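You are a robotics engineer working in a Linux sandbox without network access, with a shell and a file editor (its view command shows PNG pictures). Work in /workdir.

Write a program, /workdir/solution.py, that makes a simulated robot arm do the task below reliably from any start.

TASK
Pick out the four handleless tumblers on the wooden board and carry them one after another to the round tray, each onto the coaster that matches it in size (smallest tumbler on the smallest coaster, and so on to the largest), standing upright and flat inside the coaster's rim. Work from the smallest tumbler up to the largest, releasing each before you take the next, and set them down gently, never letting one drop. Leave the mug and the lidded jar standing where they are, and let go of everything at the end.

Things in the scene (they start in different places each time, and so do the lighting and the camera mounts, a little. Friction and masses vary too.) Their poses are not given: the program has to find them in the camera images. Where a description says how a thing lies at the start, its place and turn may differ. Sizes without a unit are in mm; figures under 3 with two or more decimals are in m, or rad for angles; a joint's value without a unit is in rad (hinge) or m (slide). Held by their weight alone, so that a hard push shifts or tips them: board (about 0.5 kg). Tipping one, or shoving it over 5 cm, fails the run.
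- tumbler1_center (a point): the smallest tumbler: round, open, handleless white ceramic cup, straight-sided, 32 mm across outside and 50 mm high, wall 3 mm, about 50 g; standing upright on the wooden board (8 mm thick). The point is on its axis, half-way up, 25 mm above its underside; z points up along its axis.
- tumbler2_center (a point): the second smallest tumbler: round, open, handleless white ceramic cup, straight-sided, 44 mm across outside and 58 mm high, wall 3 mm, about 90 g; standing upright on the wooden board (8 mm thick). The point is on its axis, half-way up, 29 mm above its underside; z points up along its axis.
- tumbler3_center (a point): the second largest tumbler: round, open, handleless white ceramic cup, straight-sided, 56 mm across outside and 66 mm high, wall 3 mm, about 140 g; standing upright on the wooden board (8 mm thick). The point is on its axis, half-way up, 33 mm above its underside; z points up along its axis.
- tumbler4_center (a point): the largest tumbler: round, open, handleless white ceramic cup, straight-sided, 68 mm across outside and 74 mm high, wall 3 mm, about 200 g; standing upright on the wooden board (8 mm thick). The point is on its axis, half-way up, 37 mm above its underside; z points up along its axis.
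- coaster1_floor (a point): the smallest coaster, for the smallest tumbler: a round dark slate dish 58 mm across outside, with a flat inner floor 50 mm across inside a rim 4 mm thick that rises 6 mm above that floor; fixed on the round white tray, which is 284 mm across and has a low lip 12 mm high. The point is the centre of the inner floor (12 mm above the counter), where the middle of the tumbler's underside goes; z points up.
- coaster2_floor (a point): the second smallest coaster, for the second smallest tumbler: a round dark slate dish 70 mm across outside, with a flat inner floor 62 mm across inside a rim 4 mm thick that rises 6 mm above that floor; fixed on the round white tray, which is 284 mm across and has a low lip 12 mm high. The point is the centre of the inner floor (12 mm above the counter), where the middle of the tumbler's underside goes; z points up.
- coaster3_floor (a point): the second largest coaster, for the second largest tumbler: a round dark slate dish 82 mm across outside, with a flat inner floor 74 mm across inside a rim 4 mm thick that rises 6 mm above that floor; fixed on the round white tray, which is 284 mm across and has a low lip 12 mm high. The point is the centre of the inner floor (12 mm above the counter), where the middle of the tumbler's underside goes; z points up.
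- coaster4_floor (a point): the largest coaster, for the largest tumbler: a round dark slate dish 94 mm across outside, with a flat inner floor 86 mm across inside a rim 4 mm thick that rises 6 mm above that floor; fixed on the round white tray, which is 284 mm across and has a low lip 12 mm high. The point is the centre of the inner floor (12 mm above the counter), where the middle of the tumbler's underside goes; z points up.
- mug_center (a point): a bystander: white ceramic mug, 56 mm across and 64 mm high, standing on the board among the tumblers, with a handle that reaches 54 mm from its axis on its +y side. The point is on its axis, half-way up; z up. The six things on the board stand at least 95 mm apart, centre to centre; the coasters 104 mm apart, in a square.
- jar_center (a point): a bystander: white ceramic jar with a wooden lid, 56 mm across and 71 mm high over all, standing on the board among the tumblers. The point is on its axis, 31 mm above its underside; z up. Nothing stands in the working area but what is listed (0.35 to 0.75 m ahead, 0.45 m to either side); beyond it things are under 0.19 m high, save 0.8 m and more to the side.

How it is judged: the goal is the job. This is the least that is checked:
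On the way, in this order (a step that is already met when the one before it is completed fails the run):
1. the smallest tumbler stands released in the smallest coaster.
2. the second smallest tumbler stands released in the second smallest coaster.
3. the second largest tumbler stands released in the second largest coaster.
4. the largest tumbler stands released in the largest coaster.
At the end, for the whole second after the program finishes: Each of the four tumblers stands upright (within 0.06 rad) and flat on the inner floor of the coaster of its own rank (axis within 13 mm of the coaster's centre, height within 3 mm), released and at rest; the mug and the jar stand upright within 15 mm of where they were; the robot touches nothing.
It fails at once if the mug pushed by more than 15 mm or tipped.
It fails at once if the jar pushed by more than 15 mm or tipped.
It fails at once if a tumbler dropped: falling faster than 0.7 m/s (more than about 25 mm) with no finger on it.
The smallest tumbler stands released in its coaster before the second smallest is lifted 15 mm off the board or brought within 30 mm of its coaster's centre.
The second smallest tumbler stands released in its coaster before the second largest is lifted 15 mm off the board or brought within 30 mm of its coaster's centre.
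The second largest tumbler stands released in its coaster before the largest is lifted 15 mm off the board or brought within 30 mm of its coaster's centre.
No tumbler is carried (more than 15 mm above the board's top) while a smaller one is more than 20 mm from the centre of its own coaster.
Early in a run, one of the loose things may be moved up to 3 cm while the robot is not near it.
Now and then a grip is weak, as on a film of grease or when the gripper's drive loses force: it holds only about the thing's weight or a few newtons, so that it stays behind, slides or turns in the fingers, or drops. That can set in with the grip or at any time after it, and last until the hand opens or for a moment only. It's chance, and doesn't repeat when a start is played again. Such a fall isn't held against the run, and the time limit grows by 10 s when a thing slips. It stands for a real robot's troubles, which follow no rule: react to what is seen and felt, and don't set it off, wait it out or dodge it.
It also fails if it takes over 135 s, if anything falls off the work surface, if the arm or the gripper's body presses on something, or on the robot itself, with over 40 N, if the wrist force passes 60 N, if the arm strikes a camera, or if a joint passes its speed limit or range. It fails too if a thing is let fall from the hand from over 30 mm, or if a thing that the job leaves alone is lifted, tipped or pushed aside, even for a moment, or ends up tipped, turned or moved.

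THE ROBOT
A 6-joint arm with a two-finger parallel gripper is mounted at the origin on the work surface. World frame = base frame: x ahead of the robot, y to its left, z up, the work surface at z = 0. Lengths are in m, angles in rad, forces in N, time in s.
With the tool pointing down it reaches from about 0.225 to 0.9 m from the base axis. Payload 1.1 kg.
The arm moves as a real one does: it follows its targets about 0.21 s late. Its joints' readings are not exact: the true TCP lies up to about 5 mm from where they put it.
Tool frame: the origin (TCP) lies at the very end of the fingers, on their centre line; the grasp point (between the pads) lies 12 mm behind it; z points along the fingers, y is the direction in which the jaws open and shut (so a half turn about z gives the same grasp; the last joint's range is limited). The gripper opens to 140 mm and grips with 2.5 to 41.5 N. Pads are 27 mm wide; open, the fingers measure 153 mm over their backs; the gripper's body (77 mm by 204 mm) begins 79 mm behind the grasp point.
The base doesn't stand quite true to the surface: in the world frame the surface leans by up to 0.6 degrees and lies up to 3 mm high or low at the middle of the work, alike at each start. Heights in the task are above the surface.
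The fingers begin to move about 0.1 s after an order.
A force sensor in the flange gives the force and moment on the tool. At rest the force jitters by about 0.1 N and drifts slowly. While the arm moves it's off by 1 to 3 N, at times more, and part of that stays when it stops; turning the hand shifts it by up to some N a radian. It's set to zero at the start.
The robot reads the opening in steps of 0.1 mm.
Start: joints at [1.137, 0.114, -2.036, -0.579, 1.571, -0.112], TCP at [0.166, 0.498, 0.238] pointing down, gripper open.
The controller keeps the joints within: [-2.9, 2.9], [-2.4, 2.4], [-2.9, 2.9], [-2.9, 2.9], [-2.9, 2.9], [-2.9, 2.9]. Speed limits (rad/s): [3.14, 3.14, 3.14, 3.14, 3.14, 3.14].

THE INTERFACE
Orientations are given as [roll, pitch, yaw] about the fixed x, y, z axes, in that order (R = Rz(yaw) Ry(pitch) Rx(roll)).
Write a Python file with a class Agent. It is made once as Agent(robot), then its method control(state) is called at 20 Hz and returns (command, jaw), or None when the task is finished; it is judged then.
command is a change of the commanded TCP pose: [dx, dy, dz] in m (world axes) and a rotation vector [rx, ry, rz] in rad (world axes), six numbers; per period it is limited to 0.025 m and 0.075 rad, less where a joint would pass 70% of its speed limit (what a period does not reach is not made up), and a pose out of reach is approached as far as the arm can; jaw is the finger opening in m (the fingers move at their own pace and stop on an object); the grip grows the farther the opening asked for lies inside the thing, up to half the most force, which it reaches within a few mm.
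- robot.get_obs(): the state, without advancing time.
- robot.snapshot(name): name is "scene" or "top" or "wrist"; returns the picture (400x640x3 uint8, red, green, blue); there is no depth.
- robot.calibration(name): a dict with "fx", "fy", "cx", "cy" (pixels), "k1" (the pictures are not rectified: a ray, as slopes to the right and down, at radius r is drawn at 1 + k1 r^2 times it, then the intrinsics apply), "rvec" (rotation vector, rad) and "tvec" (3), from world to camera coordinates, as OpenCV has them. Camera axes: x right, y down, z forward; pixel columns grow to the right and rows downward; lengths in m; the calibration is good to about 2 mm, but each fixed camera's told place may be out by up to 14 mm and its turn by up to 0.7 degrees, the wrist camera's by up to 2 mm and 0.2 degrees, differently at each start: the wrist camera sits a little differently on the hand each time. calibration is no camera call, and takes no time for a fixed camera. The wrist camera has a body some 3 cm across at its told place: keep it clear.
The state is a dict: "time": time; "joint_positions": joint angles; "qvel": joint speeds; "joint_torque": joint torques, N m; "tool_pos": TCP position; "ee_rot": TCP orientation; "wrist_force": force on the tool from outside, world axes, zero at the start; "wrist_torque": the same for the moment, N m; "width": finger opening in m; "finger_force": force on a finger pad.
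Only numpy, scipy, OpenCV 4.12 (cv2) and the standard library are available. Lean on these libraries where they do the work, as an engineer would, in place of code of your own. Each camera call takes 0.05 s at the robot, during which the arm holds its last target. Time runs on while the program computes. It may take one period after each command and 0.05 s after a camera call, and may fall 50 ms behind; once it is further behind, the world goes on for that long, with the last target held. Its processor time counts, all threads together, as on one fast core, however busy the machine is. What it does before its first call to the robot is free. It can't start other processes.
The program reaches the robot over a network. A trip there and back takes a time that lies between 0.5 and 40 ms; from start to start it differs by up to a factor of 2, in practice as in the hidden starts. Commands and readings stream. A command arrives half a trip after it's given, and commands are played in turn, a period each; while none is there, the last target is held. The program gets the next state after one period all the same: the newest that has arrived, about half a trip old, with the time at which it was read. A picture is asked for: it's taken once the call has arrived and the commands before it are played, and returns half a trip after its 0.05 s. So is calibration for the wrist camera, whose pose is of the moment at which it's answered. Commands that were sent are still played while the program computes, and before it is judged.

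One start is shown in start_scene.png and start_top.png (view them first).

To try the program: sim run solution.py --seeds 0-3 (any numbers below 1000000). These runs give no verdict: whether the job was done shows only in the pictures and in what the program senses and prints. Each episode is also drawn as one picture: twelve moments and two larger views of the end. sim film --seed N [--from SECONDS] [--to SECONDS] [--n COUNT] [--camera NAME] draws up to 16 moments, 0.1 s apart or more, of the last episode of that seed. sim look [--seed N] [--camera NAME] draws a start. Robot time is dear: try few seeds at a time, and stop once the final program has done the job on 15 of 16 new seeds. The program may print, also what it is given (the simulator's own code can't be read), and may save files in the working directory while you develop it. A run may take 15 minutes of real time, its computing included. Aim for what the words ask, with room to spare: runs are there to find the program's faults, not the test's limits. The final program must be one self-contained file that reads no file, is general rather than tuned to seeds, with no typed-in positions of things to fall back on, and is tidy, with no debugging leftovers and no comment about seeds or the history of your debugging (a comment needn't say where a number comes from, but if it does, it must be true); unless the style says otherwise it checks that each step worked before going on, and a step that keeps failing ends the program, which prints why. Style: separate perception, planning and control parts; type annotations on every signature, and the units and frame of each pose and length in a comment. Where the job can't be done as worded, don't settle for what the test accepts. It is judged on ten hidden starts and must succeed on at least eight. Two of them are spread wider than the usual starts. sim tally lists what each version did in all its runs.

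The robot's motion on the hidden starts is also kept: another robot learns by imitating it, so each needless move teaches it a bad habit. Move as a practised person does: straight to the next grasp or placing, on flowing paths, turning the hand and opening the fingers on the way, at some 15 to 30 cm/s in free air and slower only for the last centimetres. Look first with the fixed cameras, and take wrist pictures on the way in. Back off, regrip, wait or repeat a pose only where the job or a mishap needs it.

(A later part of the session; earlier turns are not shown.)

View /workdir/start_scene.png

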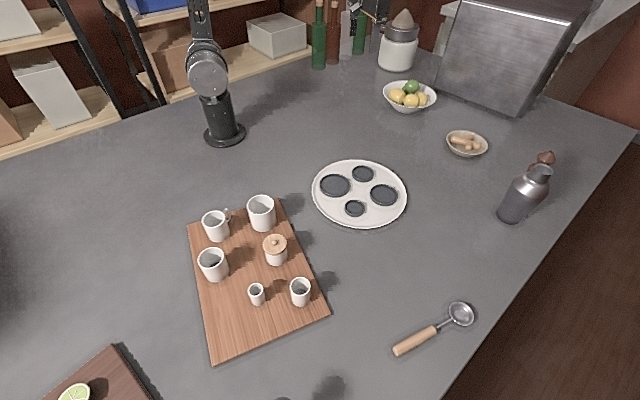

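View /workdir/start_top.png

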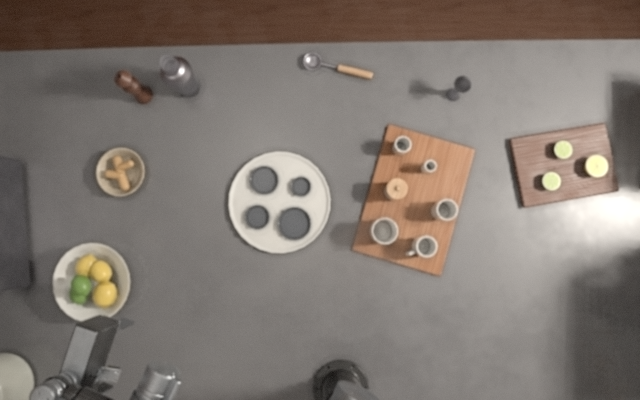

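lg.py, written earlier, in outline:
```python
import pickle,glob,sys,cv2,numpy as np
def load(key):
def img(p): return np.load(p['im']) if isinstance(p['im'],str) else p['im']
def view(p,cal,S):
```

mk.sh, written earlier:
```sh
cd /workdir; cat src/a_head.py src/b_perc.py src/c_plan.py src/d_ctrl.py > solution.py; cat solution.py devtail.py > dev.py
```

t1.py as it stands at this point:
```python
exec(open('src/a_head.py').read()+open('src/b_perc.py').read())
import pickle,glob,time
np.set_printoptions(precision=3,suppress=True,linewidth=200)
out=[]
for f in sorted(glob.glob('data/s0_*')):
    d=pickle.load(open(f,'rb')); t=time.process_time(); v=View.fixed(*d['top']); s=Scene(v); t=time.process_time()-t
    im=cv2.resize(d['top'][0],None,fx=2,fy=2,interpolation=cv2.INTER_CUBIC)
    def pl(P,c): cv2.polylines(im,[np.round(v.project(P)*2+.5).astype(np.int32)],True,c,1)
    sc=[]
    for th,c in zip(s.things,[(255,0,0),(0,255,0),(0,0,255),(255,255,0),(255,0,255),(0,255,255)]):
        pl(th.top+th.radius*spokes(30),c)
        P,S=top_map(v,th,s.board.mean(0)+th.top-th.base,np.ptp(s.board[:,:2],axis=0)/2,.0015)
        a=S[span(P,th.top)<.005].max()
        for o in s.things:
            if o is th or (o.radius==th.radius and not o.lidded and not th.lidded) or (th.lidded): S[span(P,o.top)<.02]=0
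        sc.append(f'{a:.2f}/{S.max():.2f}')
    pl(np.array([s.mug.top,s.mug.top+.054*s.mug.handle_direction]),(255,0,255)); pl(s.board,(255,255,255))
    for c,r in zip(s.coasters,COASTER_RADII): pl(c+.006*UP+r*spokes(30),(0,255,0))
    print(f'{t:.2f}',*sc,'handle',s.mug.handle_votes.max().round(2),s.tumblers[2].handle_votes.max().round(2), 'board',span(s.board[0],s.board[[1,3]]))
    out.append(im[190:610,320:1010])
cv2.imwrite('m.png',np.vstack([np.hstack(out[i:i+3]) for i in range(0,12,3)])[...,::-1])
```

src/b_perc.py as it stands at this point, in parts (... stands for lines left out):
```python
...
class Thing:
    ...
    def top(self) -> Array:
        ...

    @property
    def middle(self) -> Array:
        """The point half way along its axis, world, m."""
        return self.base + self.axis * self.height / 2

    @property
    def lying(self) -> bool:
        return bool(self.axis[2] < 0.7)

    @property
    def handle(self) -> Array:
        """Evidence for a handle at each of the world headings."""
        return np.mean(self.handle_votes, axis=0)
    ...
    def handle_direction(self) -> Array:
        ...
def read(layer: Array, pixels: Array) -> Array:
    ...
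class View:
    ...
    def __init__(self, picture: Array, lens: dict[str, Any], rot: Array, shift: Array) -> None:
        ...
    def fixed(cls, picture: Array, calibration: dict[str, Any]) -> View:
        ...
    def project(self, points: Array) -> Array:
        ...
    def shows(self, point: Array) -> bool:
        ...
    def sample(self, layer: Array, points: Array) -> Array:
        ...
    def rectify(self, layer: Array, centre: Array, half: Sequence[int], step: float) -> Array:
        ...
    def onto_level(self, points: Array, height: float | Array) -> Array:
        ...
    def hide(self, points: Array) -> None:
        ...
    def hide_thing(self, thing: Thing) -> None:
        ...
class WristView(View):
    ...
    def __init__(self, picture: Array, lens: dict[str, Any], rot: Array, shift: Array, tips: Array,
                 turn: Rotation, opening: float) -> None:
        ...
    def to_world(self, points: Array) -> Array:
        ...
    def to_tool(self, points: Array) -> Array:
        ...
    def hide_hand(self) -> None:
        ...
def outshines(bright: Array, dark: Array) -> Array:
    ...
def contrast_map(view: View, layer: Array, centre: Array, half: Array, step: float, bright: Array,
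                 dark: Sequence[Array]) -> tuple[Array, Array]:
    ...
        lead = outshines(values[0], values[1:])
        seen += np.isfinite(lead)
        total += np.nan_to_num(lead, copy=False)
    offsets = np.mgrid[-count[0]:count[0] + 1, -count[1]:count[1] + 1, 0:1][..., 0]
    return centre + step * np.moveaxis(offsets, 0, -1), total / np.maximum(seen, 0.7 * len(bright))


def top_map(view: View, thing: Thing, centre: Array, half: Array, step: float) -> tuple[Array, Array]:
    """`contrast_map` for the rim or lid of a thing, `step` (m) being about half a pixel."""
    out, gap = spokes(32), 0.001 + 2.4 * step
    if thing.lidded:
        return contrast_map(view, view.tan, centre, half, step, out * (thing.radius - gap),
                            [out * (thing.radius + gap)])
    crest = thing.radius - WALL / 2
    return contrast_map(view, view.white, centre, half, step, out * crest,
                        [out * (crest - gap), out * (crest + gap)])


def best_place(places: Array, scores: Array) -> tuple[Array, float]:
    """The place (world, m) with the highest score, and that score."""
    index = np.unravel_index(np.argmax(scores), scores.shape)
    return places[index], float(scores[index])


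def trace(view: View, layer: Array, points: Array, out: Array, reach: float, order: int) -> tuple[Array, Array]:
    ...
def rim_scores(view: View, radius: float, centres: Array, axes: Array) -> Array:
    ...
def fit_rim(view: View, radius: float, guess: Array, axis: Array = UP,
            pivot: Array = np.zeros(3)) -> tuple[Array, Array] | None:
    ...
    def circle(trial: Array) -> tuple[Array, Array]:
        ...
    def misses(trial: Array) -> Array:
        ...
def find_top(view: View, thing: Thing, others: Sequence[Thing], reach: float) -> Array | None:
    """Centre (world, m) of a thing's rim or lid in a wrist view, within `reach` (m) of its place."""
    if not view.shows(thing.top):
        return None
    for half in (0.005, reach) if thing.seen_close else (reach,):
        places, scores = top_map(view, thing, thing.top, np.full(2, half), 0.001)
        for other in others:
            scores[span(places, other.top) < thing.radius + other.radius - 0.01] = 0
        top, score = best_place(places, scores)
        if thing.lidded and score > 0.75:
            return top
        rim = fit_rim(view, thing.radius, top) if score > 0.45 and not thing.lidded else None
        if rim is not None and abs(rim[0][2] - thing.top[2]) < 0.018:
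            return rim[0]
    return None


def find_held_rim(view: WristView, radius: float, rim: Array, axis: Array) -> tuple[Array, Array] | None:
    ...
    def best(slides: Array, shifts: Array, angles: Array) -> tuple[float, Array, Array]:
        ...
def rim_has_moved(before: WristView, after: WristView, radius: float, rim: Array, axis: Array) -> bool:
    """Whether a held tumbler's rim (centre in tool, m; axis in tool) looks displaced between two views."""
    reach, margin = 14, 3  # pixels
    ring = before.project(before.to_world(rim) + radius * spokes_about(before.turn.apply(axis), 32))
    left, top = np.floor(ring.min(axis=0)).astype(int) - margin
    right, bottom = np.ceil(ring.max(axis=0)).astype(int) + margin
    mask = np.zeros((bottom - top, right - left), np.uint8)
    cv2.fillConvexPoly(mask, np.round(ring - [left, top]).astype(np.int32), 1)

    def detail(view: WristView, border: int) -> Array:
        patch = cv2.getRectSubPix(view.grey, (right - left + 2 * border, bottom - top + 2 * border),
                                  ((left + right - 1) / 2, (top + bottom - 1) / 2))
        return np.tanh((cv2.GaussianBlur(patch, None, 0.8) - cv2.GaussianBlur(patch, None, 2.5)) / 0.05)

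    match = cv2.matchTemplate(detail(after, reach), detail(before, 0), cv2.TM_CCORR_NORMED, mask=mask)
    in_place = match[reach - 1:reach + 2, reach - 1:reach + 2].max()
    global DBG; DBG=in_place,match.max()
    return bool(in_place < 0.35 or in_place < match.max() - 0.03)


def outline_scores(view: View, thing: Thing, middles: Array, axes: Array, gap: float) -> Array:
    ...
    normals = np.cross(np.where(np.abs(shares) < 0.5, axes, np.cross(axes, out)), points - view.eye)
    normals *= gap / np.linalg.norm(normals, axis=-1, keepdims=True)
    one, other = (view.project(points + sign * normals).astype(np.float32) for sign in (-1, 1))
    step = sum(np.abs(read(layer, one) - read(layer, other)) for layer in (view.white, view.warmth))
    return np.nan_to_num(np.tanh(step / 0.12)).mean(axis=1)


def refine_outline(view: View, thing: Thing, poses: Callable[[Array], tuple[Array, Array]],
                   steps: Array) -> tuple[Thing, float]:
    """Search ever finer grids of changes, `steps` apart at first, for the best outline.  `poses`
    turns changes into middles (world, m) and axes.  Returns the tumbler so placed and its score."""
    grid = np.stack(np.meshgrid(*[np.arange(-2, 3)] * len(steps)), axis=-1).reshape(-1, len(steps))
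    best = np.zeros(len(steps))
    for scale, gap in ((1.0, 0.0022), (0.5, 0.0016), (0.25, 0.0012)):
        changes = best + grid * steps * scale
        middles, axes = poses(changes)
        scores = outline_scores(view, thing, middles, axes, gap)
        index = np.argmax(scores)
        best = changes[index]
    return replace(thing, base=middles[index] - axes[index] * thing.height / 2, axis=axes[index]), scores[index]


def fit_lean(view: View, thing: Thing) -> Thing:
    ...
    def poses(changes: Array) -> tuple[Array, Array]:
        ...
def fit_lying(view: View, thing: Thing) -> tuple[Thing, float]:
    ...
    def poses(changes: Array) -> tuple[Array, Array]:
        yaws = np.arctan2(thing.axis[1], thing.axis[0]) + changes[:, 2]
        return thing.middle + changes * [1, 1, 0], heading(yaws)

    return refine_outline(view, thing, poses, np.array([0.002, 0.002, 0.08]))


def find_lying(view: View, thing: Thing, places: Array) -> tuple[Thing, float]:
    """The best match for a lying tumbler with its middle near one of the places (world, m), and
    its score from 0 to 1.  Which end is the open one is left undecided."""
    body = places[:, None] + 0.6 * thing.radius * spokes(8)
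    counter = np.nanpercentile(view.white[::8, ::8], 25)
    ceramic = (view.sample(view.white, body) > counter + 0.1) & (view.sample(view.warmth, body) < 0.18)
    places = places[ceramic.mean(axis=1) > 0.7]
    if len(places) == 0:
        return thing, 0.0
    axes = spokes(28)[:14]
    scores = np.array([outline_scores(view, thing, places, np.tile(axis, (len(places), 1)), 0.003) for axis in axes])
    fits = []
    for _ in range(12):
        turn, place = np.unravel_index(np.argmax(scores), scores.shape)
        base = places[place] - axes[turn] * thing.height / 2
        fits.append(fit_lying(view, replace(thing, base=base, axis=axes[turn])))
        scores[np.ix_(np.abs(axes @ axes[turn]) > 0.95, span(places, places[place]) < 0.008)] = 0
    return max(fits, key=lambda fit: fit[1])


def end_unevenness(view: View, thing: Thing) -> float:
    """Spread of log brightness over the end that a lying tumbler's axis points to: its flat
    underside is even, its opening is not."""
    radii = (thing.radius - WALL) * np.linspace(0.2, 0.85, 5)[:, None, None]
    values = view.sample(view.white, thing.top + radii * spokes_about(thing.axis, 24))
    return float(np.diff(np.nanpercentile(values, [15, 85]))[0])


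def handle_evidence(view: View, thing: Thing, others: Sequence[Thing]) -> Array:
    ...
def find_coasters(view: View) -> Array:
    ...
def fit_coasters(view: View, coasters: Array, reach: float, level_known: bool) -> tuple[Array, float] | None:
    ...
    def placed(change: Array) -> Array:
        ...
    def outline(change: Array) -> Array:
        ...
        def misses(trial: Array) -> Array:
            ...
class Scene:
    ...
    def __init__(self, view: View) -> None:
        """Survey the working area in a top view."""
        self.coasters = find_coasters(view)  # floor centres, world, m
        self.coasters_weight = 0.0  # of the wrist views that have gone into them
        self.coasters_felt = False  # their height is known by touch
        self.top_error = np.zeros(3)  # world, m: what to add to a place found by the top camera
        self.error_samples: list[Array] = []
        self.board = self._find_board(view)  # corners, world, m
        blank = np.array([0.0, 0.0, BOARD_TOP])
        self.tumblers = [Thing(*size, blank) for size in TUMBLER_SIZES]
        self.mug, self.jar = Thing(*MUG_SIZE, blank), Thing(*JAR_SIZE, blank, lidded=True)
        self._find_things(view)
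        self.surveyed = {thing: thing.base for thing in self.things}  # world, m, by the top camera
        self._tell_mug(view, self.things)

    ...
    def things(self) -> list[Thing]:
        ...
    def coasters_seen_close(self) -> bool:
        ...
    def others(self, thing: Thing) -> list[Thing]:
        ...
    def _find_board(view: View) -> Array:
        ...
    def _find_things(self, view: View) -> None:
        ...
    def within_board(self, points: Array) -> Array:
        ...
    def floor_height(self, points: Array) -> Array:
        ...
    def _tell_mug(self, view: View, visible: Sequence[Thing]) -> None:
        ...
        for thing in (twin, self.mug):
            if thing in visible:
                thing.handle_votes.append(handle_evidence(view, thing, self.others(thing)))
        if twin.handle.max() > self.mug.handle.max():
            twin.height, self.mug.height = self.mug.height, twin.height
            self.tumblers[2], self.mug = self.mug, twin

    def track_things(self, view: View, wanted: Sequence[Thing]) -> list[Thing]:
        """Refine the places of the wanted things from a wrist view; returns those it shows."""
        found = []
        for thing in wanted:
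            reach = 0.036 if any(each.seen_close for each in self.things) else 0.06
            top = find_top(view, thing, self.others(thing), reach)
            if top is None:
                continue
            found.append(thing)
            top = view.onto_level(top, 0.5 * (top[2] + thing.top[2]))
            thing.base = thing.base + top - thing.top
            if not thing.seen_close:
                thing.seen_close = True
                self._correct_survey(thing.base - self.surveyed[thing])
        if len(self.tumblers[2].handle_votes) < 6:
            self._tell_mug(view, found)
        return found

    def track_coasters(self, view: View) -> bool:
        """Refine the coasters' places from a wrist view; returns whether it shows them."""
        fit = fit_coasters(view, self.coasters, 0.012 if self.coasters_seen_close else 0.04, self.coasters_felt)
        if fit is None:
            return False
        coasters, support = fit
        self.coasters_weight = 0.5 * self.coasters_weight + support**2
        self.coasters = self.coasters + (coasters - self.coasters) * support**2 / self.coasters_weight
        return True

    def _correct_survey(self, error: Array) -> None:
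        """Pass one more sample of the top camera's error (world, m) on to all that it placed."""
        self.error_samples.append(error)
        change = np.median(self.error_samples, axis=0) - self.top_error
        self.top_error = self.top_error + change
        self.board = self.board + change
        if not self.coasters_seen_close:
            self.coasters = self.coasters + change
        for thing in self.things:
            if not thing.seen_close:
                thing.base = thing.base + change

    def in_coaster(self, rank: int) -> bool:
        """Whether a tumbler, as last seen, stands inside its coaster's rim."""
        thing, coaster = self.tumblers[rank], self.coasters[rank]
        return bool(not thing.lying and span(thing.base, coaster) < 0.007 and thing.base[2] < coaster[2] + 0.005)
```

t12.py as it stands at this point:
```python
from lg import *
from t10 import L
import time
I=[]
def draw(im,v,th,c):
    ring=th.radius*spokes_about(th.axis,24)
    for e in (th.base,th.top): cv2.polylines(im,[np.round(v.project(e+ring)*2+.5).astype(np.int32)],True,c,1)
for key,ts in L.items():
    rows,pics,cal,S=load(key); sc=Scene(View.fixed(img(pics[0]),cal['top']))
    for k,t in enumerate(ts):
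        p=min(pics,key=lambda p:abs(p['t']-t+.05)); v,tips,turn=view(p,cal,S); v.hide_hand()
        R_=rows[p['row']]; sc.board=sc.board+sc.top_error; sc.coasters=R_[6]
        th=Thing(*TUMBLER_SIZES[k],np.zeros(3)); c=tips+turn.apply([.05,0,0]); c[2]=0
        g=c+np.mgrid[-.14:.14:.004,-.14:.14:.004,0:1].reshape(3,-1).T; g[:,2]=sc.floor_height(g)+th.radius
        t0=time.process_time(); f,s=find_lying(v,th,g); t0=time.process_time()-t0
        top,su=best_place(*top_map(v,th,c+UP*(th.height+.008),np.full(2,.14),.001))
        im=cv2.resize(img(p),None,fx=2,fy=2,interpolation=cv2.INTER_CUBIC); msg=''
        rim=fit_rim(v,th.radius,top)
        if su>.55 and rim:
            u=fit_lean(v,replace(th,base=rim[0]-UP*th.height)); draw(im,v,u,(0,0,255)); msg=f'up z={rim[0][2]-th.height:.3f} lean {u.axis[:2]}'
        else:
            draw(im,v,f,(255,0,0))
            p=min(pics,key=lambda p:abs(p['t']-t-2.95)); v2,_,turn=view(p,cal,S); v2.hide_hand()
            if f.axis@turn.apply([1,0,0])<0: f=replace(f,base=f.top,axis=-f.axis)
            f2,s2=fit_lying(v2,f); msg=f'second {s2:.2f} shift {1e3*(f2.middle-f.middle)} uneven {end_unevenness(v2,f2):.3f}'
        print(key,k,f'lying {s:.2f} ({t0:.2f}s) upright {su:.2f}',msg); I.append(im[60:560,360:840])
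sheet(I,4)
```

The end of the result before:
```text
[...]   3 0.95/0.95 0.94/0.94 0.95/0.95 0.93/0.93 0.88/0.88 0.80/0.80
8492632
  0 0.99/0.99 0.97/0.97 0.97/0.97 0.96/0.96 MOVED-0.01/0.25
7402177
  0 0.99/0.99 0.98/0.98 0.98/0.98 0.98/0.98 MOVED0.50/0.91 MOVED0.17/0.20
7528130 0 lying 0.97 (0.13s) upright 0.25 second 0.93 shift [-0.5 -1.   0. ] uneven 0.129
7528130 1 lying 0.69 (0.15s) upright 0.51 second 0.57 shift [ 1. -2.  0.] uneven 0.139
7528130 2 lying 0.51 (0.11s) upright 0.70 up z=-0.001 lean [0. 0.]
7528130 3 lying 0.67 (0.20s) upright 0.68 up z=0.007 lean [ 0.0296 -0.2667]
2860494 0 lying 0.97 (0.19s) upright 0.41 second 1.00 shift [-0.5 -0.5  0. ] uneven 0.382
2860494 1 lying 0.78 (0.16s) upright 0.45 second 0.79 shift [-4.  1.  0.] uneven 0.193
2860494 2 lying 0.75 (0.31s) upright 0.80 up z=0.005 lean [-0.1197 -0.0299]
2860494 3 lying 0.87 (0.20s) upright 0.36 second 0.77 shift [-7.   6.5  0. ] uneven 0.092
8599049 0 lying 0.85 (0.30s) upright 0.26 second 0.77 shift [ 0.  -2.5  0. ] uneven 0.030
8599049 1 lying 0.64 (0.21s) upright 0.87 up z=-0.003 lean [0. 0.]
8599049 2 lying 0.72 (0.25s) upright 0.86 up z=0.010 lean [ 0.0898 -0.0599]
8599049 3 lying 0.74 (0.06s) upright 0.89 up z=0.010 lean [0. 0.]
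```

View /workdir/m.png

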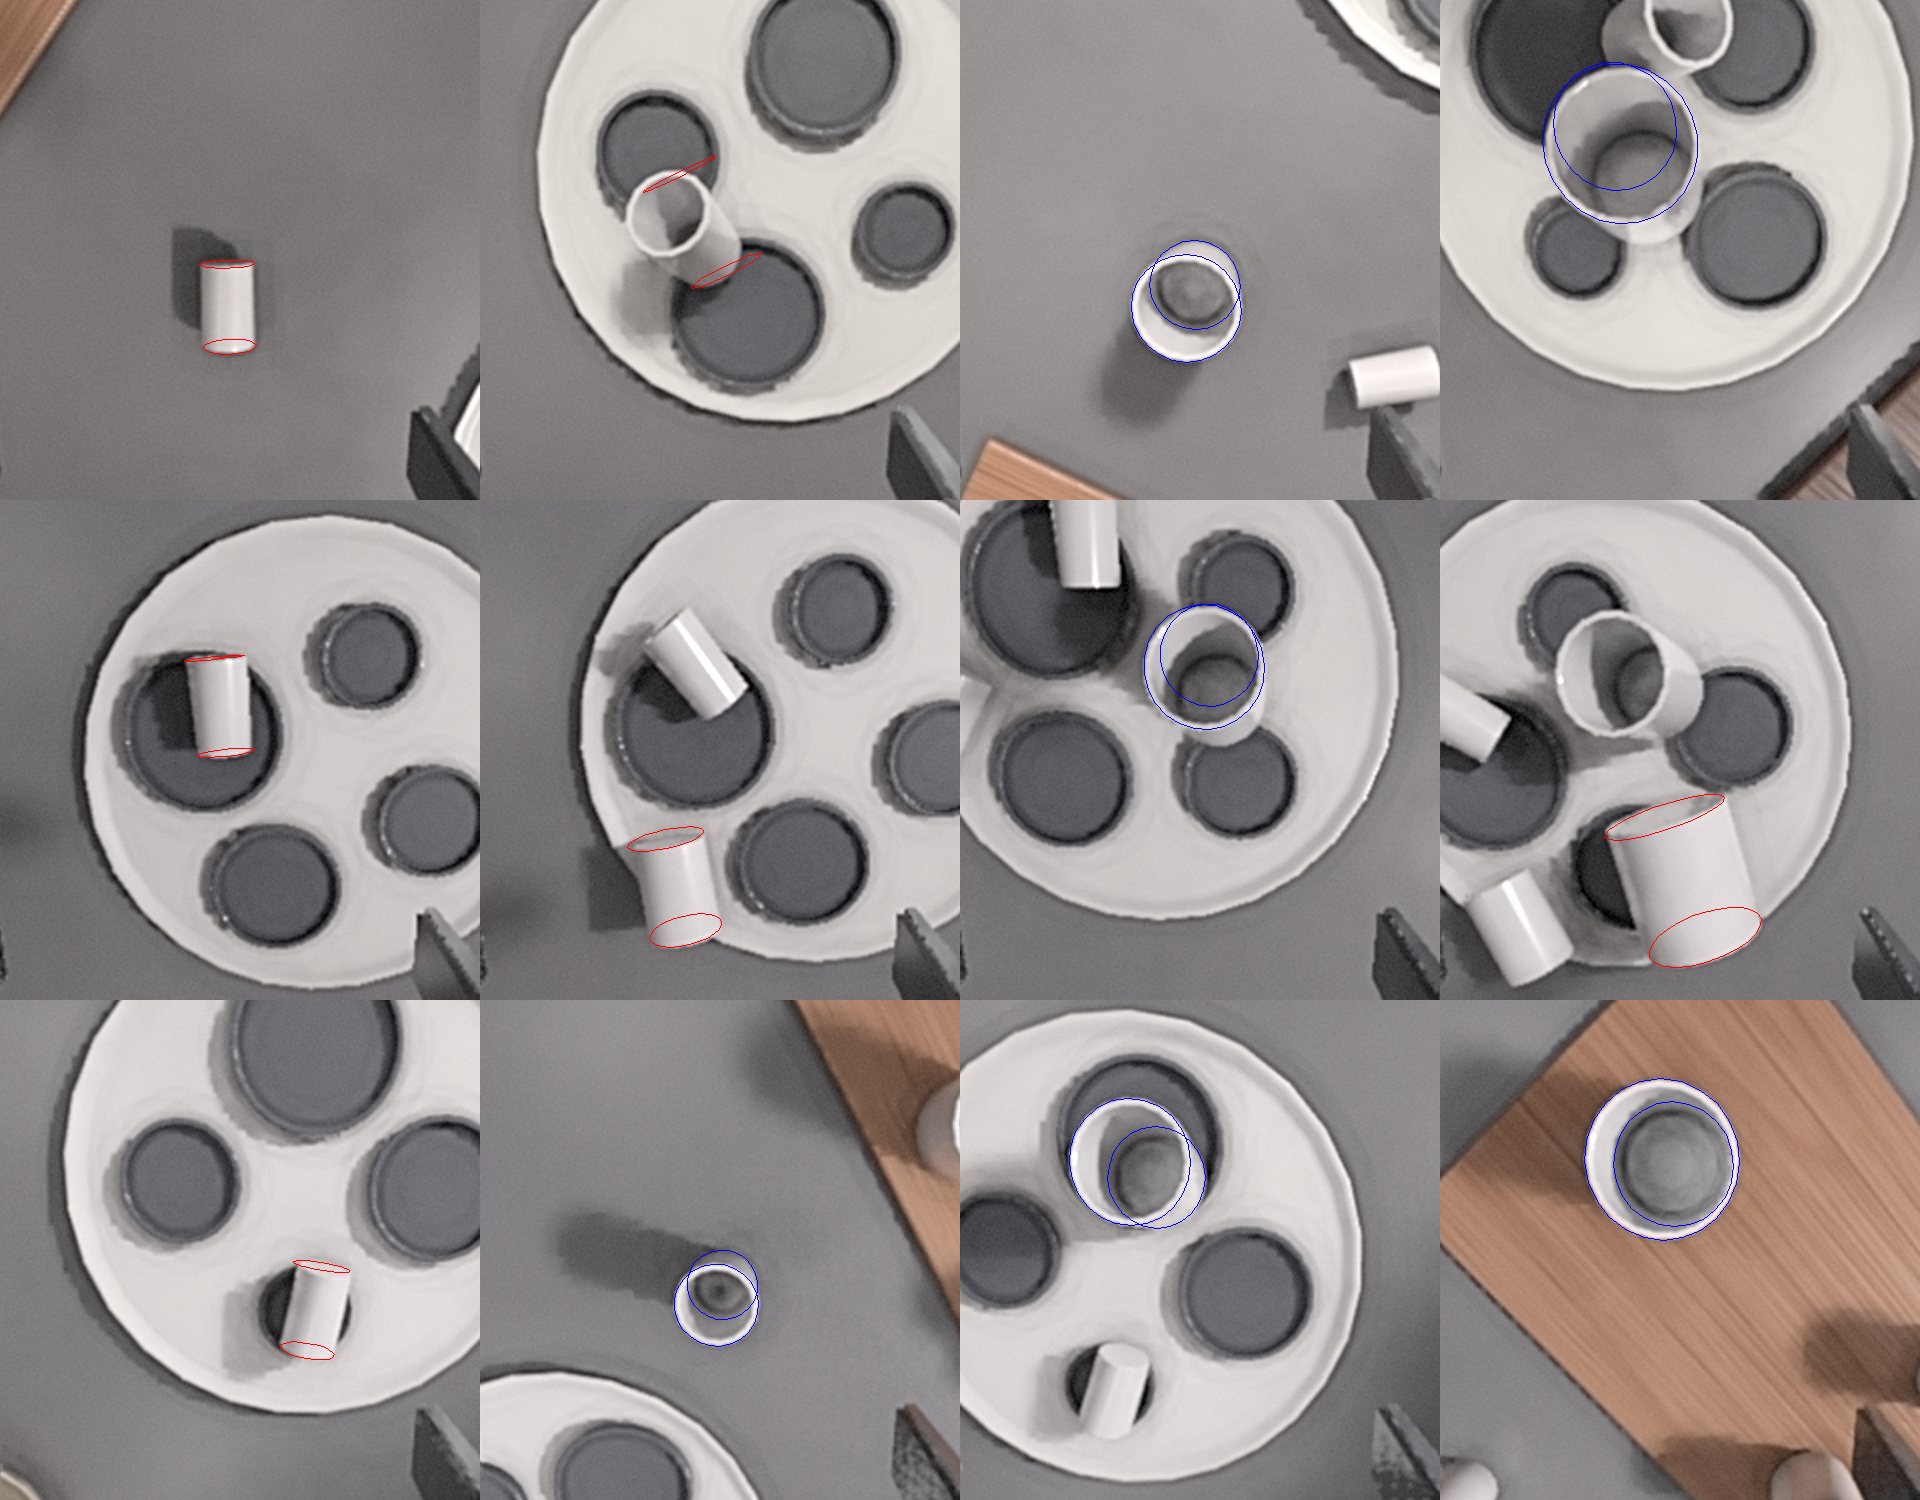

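```bash
cd /workdir; python3 - <<'E'
s=open('src/b_perc.py').read()
s=s.replace("    global DBG; DBG=in_place,match.max()\n","")
# axis-aware rim pattern
i=s.index('def top_map'); j=s.index('def best_place')
s=s[:i]+'''def top_map(view: View, thing: Thing, centre: Array, half: Array, step: float) -> tuple[Array, Array]:
    """`contrast_map` for the rim or lid of a thing, `step` (m) being about half a pixel."""
    def ring(radius: float) -> Array:
        return view.onto_level(centre + radius * spokes_about(thing.axis, 32), centre[2]) - centre

    gap, crest = 0.001 + 2.4 * step, thing.radius - WALL / 2
    if thing.lidded:
        return contrast_map(view, view.tan, centre, half, step, ring(thing.radius - gap), [ring(thing.radius + gap)])
    return contrast_map(view, view.white, centre, half, step, ring(crest), [ring(crest - gap), ring(crest + gap)])


'''+s[j:]
s=s.replace("rim = fit_rim(view, thing.radius, top) if","rim = fit_rim(view, thing.radius, top, thing.axis) if")
i=s.index('def refine_outline'); j=s.index('def find_lying')
s=s[:i]+'''def lattice(*ranges: Array) -> Array:
    """Every combination of one value from each range, as rows."""
    return np.stack(np.meshgrid(*ranges), axis=-1).reshape(-1, len(ranges))


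def leanings(step: float) -> Array:
    """Unit axes (world), `step` (rad) apart, that a tumbler perched on an edge can have."""
    angles = step * np.arange(-int(0.42 / step), int(0.42 / step) + 1)
    return Rotation.from_rotvec(lattice(angles, angles, np.zeros(1))).apply(UP)


def fit_lean(view: View, thing: Thing) -> Thing:
    """A standing tumbler whose rim is known, with the lean that the place of its foot shows: as a
    dark seam seen through the opening, or as an outline beside it."""
    axes = leanings(0.03)
    out, feet = spokes_about(axes, 32), (thing.top - axes * thing.height)[:, None]

    def ring(radius: float, level: float = 0.0) -> Array:
        return feet + level * axes[:, None] + radius * out

    def from_rim_centre(points: Array) -> Array:
        return span(view.onto_level(points, thing.top[2]), thing.top)

    inner, outer = thing.radius - WALL, thing.radius
    floor, seam, wall = (view.sample(view.white, ring(inner + gap, 0.004)) for gap in (-0.0035, 0.0, 0.0035))
    body, beside = (view.sample(view.white, ring(outer + gap)) for gap in (-0.002, 0.002))
    inside = from_rim_centre(ring(inner, 0.004)) < inner - 0.003
    outside = from_rim_centre(ring(outer)) > outer + 0.003
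    evidence = (inside * (np.tanh((np.minimum(floor, wall) - seam) / 0.06) - 0.1)
                + outside * (np.tanh(np.abs(body - beside) / 0.15) - 0.5))
    scores = np.nan_to_num(evidence).mean(axis=1) + 0.05 * (axes[:, 2] > 0.997)
    axis = axes[np.argmax(scores)]
    return thing if axis[2] > 0.997 else replace(thing, base=thing.top - axis * thing.height, axis=axis)


def find_standing(view: View, thing: Thing, centre: Array, reach: float) -> Thing | None:
    """A tumbler that stands, perhaps leaning, with its rim within `reach` (m) of `centre` (world, m)."""
    thing = replace(thing, axis=UP)
    top, _ = best_place(*top_map(view, thing, centre, np.full(2, reach), 0.001))
    tops = view.onto_level(top + lattice(*[np.linspace(-0.003, 0.003, 5)] * 2, np.zeros(1))[:, None],
                           top[2] + np.array([-0.008, 0.0, 0.008])).reshape(-1, 3)
    axes = leanings(0.2)
    tops, axes = np.repeat(tops, len(axes), axis=0), np.tile(axes, (len(tops), 1))
    scores = rim_scores(view, thing.radius, tops, axes)
    best = np.argmax(scores)
    rim = fit_rim(view, thing.radius, tops[best], axes[best]) if scores[best] > 0.62 else None
    return None if rim is None else replace(thing, base=rim[0] - UP * thing.height)


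def fit_lying(view: View, thing: Thing) -> tuple[Thing, float]:
    """A lying tumbler placed more exactly, and how well it shows from 0 to 1."""
    changes = lattice(*[np.arange(-2, 3)] * 3) * [0.002, 0.002, 0.08]  # x, y (m) and heading (rad)
    for scale, gap in ((1.0, 0.0022), (0.5, 0.0016), (0.25, 0.0012)):
        middles = thing.middle + scale * changes * [1, 1, 0]
        axes = heading(thing.yaw + scale * changes[:, 2])
        scores = outline_scores(view, thing, middles, axes, gap)
        best = np.argmax(scores)
        thing = replace(thing, base=middles[best] - axes[best] * thing.height / 2, axis=axes[best])
    return thing, float(scores[best])


'''+s[j:]
s=s.replace('''    @property
    def lying(''','''    @property
    def yaw(self) -> float:
        """World heading (rad) of its axis."""
        return float(np.arctan2(self.axis[1], self.axis[0]))

    @property
    def lying(''')
s=s.replace("np.linspace(0.2, 0.85, 5)","np.linspace(0.2, 0.75, 5)")
i=s.index('    def track_things'); j=s.index('    def track_coasters')
s=s[:i]+'''    def track_things(self, view: View, wanted: Sequence[Thing]) -> list[Thing]:
        """Refine the places of the wanted things from a wrist view; returns those it shows."""
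        found = []
        for thing in wanted:
            reach = 0.036 if self.error_samples else 0.06
            top = find_top(view, thing, self.others(thing), reach)
            if top is None:
                continue
            found.append(thing)
            if thing in self.tumblers and self.within_board(thing.base) > thing.radius:
                self._correct_level(top[2] - thing.top[2], (thing.radius / np.sum((top - view.eye)**2))**2)
            thing.base = thing.base + view.onto_level(top, thing.top[2]) - thing.top
            if not thing.seen_close:
                thing.seen_close = True
                self._correct_survey((thing.base - self.surveyed[thing]) * [1, 1, 0])
        if len(self.tumblers[2].handle_votes) < 6 and self.tumblers[2].seen_close:
            self._tell_mug(view, found)
        return found

'''+s[j:]
s=s.replace('''    def _correct_survey''','''    def _correct_level(self, error: float, weight: float) -> None:
        """Blend one more measure of the error (m) in the board's height into all that stands on it."""
        self.level_weight = 0.9 * self.level_weight + weight
        change = UP * error * weight / self.level_weight
        self.board = self.board + change
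        for thing in self.things:
            if self.within_board(thing.base) > 0:
                thing.base = thing.base + change

    def _correct_survey''')
s=s.replace("        self.error_samples: list[Array] = []\n","        self.error_samples: list[Array] = []\n        self.level_weight = 0.03  # of what the board's height rests on\n")
i=s.index('    def in_coaster')
s=s[:i]+'''    def come_to_rest(self, thing: Thing, seen: Thing) -> None:
        """Put a tumbler where `seen` is, down on what lies beneath."""
        if seen.lying:
            thing.axis = heading(seen.yaw)
            middle = np.append(seen.middle[:2], self.floor_height(seen.middle) + thing.radius)
            thing.base = middle - thing.axis * thing.height / 2
        else:
            thing.axis = UP
            thing.base = np.append(seen.base[:2], self.floor_height(seen.base))

    def find_loose(self, view: WristView, thing: Thing, reach: float) -> Thing | None:
        """Look for a stray tumbler, standing or lying, within `reach` (m) of where it was."""
        centre = np.append(thing.middle[:2], self.floor_height(thing.middle))
        standing = find_standing(view, thing, centre + UP * thing.height, reach)
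        if standing is not None:
            floor = self.floor_height(standing.base)
            level = np.clip(standing.base[2], floor, floor + 0.006 * (self.flat_around(standing.base) < thing.radius))
            standing.base = view.onto_level(standing.top, level + thing.height) - UP * thing.height
            return fit_lean(view, standing) if self.flat_around(standing.base) < thing.radius + 0.02 else standing
        offsets = np.arange(-reach, reach, 0.004)
        places = centre * [1, 1, 0] + lattice(offsets, offsets, np.zeros(1))
        places = places[np.all(np.abs(places[:, :2] - WORK_CENTRE) < WORK_HALF, axis=1)]
        lying, score = find_lying(view, thing, places + UP * (self.floor_height(places) + thing.radius)[:, None])
        return lying if score > 0.72 else None

    def flat_around(self, points: Array) -> Array:
        """Distance (m) from world points (m) to the tray or the board's edge; negative on the tray."""
        return np.minimum(np.abs(self.within_board(points)), span(points, self.coasters.mean(axis=0)) - TRAY_RADIUS)

    def in_coaster(self, rank: int) -> bool:
        """Whether a tumbler, as last seen, stands upright inside its coaster's rim."""
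        thing = self.tumblers[rank]
        return bool(thing.axis[2] > 0.997 and span(thing.base, self.coasters[rank]) < 0.008)


'''
s=s.replace("    body = places[:, None] + 0.6 * thing.radius * spokes(8)","    body = places[:, None] + 0.6 * thing.radius * spokes(8)")
open('src/b_perc.py','w').write(s)
E
sh mk.sh; python3 - <<'E'
s=open('t12.py').read()
i=s.index("        top,su="); j=s.index("        else:")
s=s[:i]+'''        im=cv2.resize(img(p),None,fx=2,fy=2,interpolation=cv2.INTER_CUBIC); msg=''
        u=find_standing(v,th,c+UP*(th.height+.008),.14); su=0
        if u:
            u=fit_lean(v,u); draw(im,v,u,(0,0,255)); msg=f'up z={u.base[2]:.3f} lean {u.axis[:2]}'
'''+s[j:]
open('t12.py','w').write(s)
E
python3 t12.py; cat > t13.py <<'E'
from lg import *
# lean of tumblers known to stand flat, seen on withdrawal
for key in sys.argv[1:]:
    rows,pics,cal,S=load(key); o=''
    for p in pics:
        if p['n']!='wrist' or p['row']>=len(rows): continue
        st,pose,jaw,cpu,rim,th,co,_=rows[p['row']]
        for k in range(4):
            if rim is None and span(st['tool_pos'],co[k])<.01 and span(th[k],co[k])<.01:
                v,tips,turn=view(p,cal,S); t=Thing(*TUMBLER_SIZES[k],np.append(th[k][:2],co[k][2]),seen_close=True)
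                top=find_top(v,t,[],.02)
                if top is None: o+=f' {k}:None'; continue
                t.base=v.onto_level(top,t.top[2])-UP*t.height; o+=f' {k}:{fit_lean(v,t).axis[:2].round(2)}'
    print(o)
E
python3 t13.py 1110514 4929546
```

View /workdir/m.png

```text
7528130 0 lying 0.97 (0.14s) upright 0.00 second 0.93 shift [-0.5 -1.   0. ] uneven 0.120
7528130 1 lying 0.69 (0.16s) upright 0.00 up z=0.008 lean [-0.1491 -0.1193]
7528130 2 lying 0.51 (0.11s) upright 0.00 up z=0.003 lean [0. 0.]
7528130 3 lying 0.67 (0.21s) upright 0.00 up z=0.011 lean [0.1486 0.1784]
2860494 0 lying 0.97 (0.20s) upright 0.00 second 1.00 shift [-0.5 -0.5  0. ] uneven 0.356
2860494 1 lying 0.78 (0.16s) upright 0.00 second 0.79 shift [-4.  1.  0.] uneven 0.170
2860494 2 lying 0.75 (0.32s) upright 0.00 up z=0.011 lean [0.2371 0.1186]
2860494 3 lying 0.87 (0.23s) upright 0.00 second 0.77 shift [-7.   6.5  0. ] uneven 0.085
8599049 0 lying 0.85 (0.30s) upright 0.00 second 0.77 shift [ 0.  -2.5  0. ] uneven 0.029
8599049 1 lying 0.64 (0.20s) upright 0.00 up z=0.000 lean [0. 0.]
8599049 2 lying 0.72 (0.27s) upright 0.00 up z=0.011 lean [ 0.1493 -0.0597]
8599049 3 lying 0.74 (0.06s) upright 0.00 up z=0.010 lean [0. 0.]
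 0:[0. 0.] 1:None 1:[0. 0.] 1:[0. 0.] 2:None 2:None 2:[0. 0.] 3:None 3:None 3:[0. 0.]
 0:[0. 0.] 1:None 1:None 1:[0. 0.] 2:None 2:None 2:[0. 0.] 2:[0. 0.] 3:None 3:None 3:[0. 0.]
```

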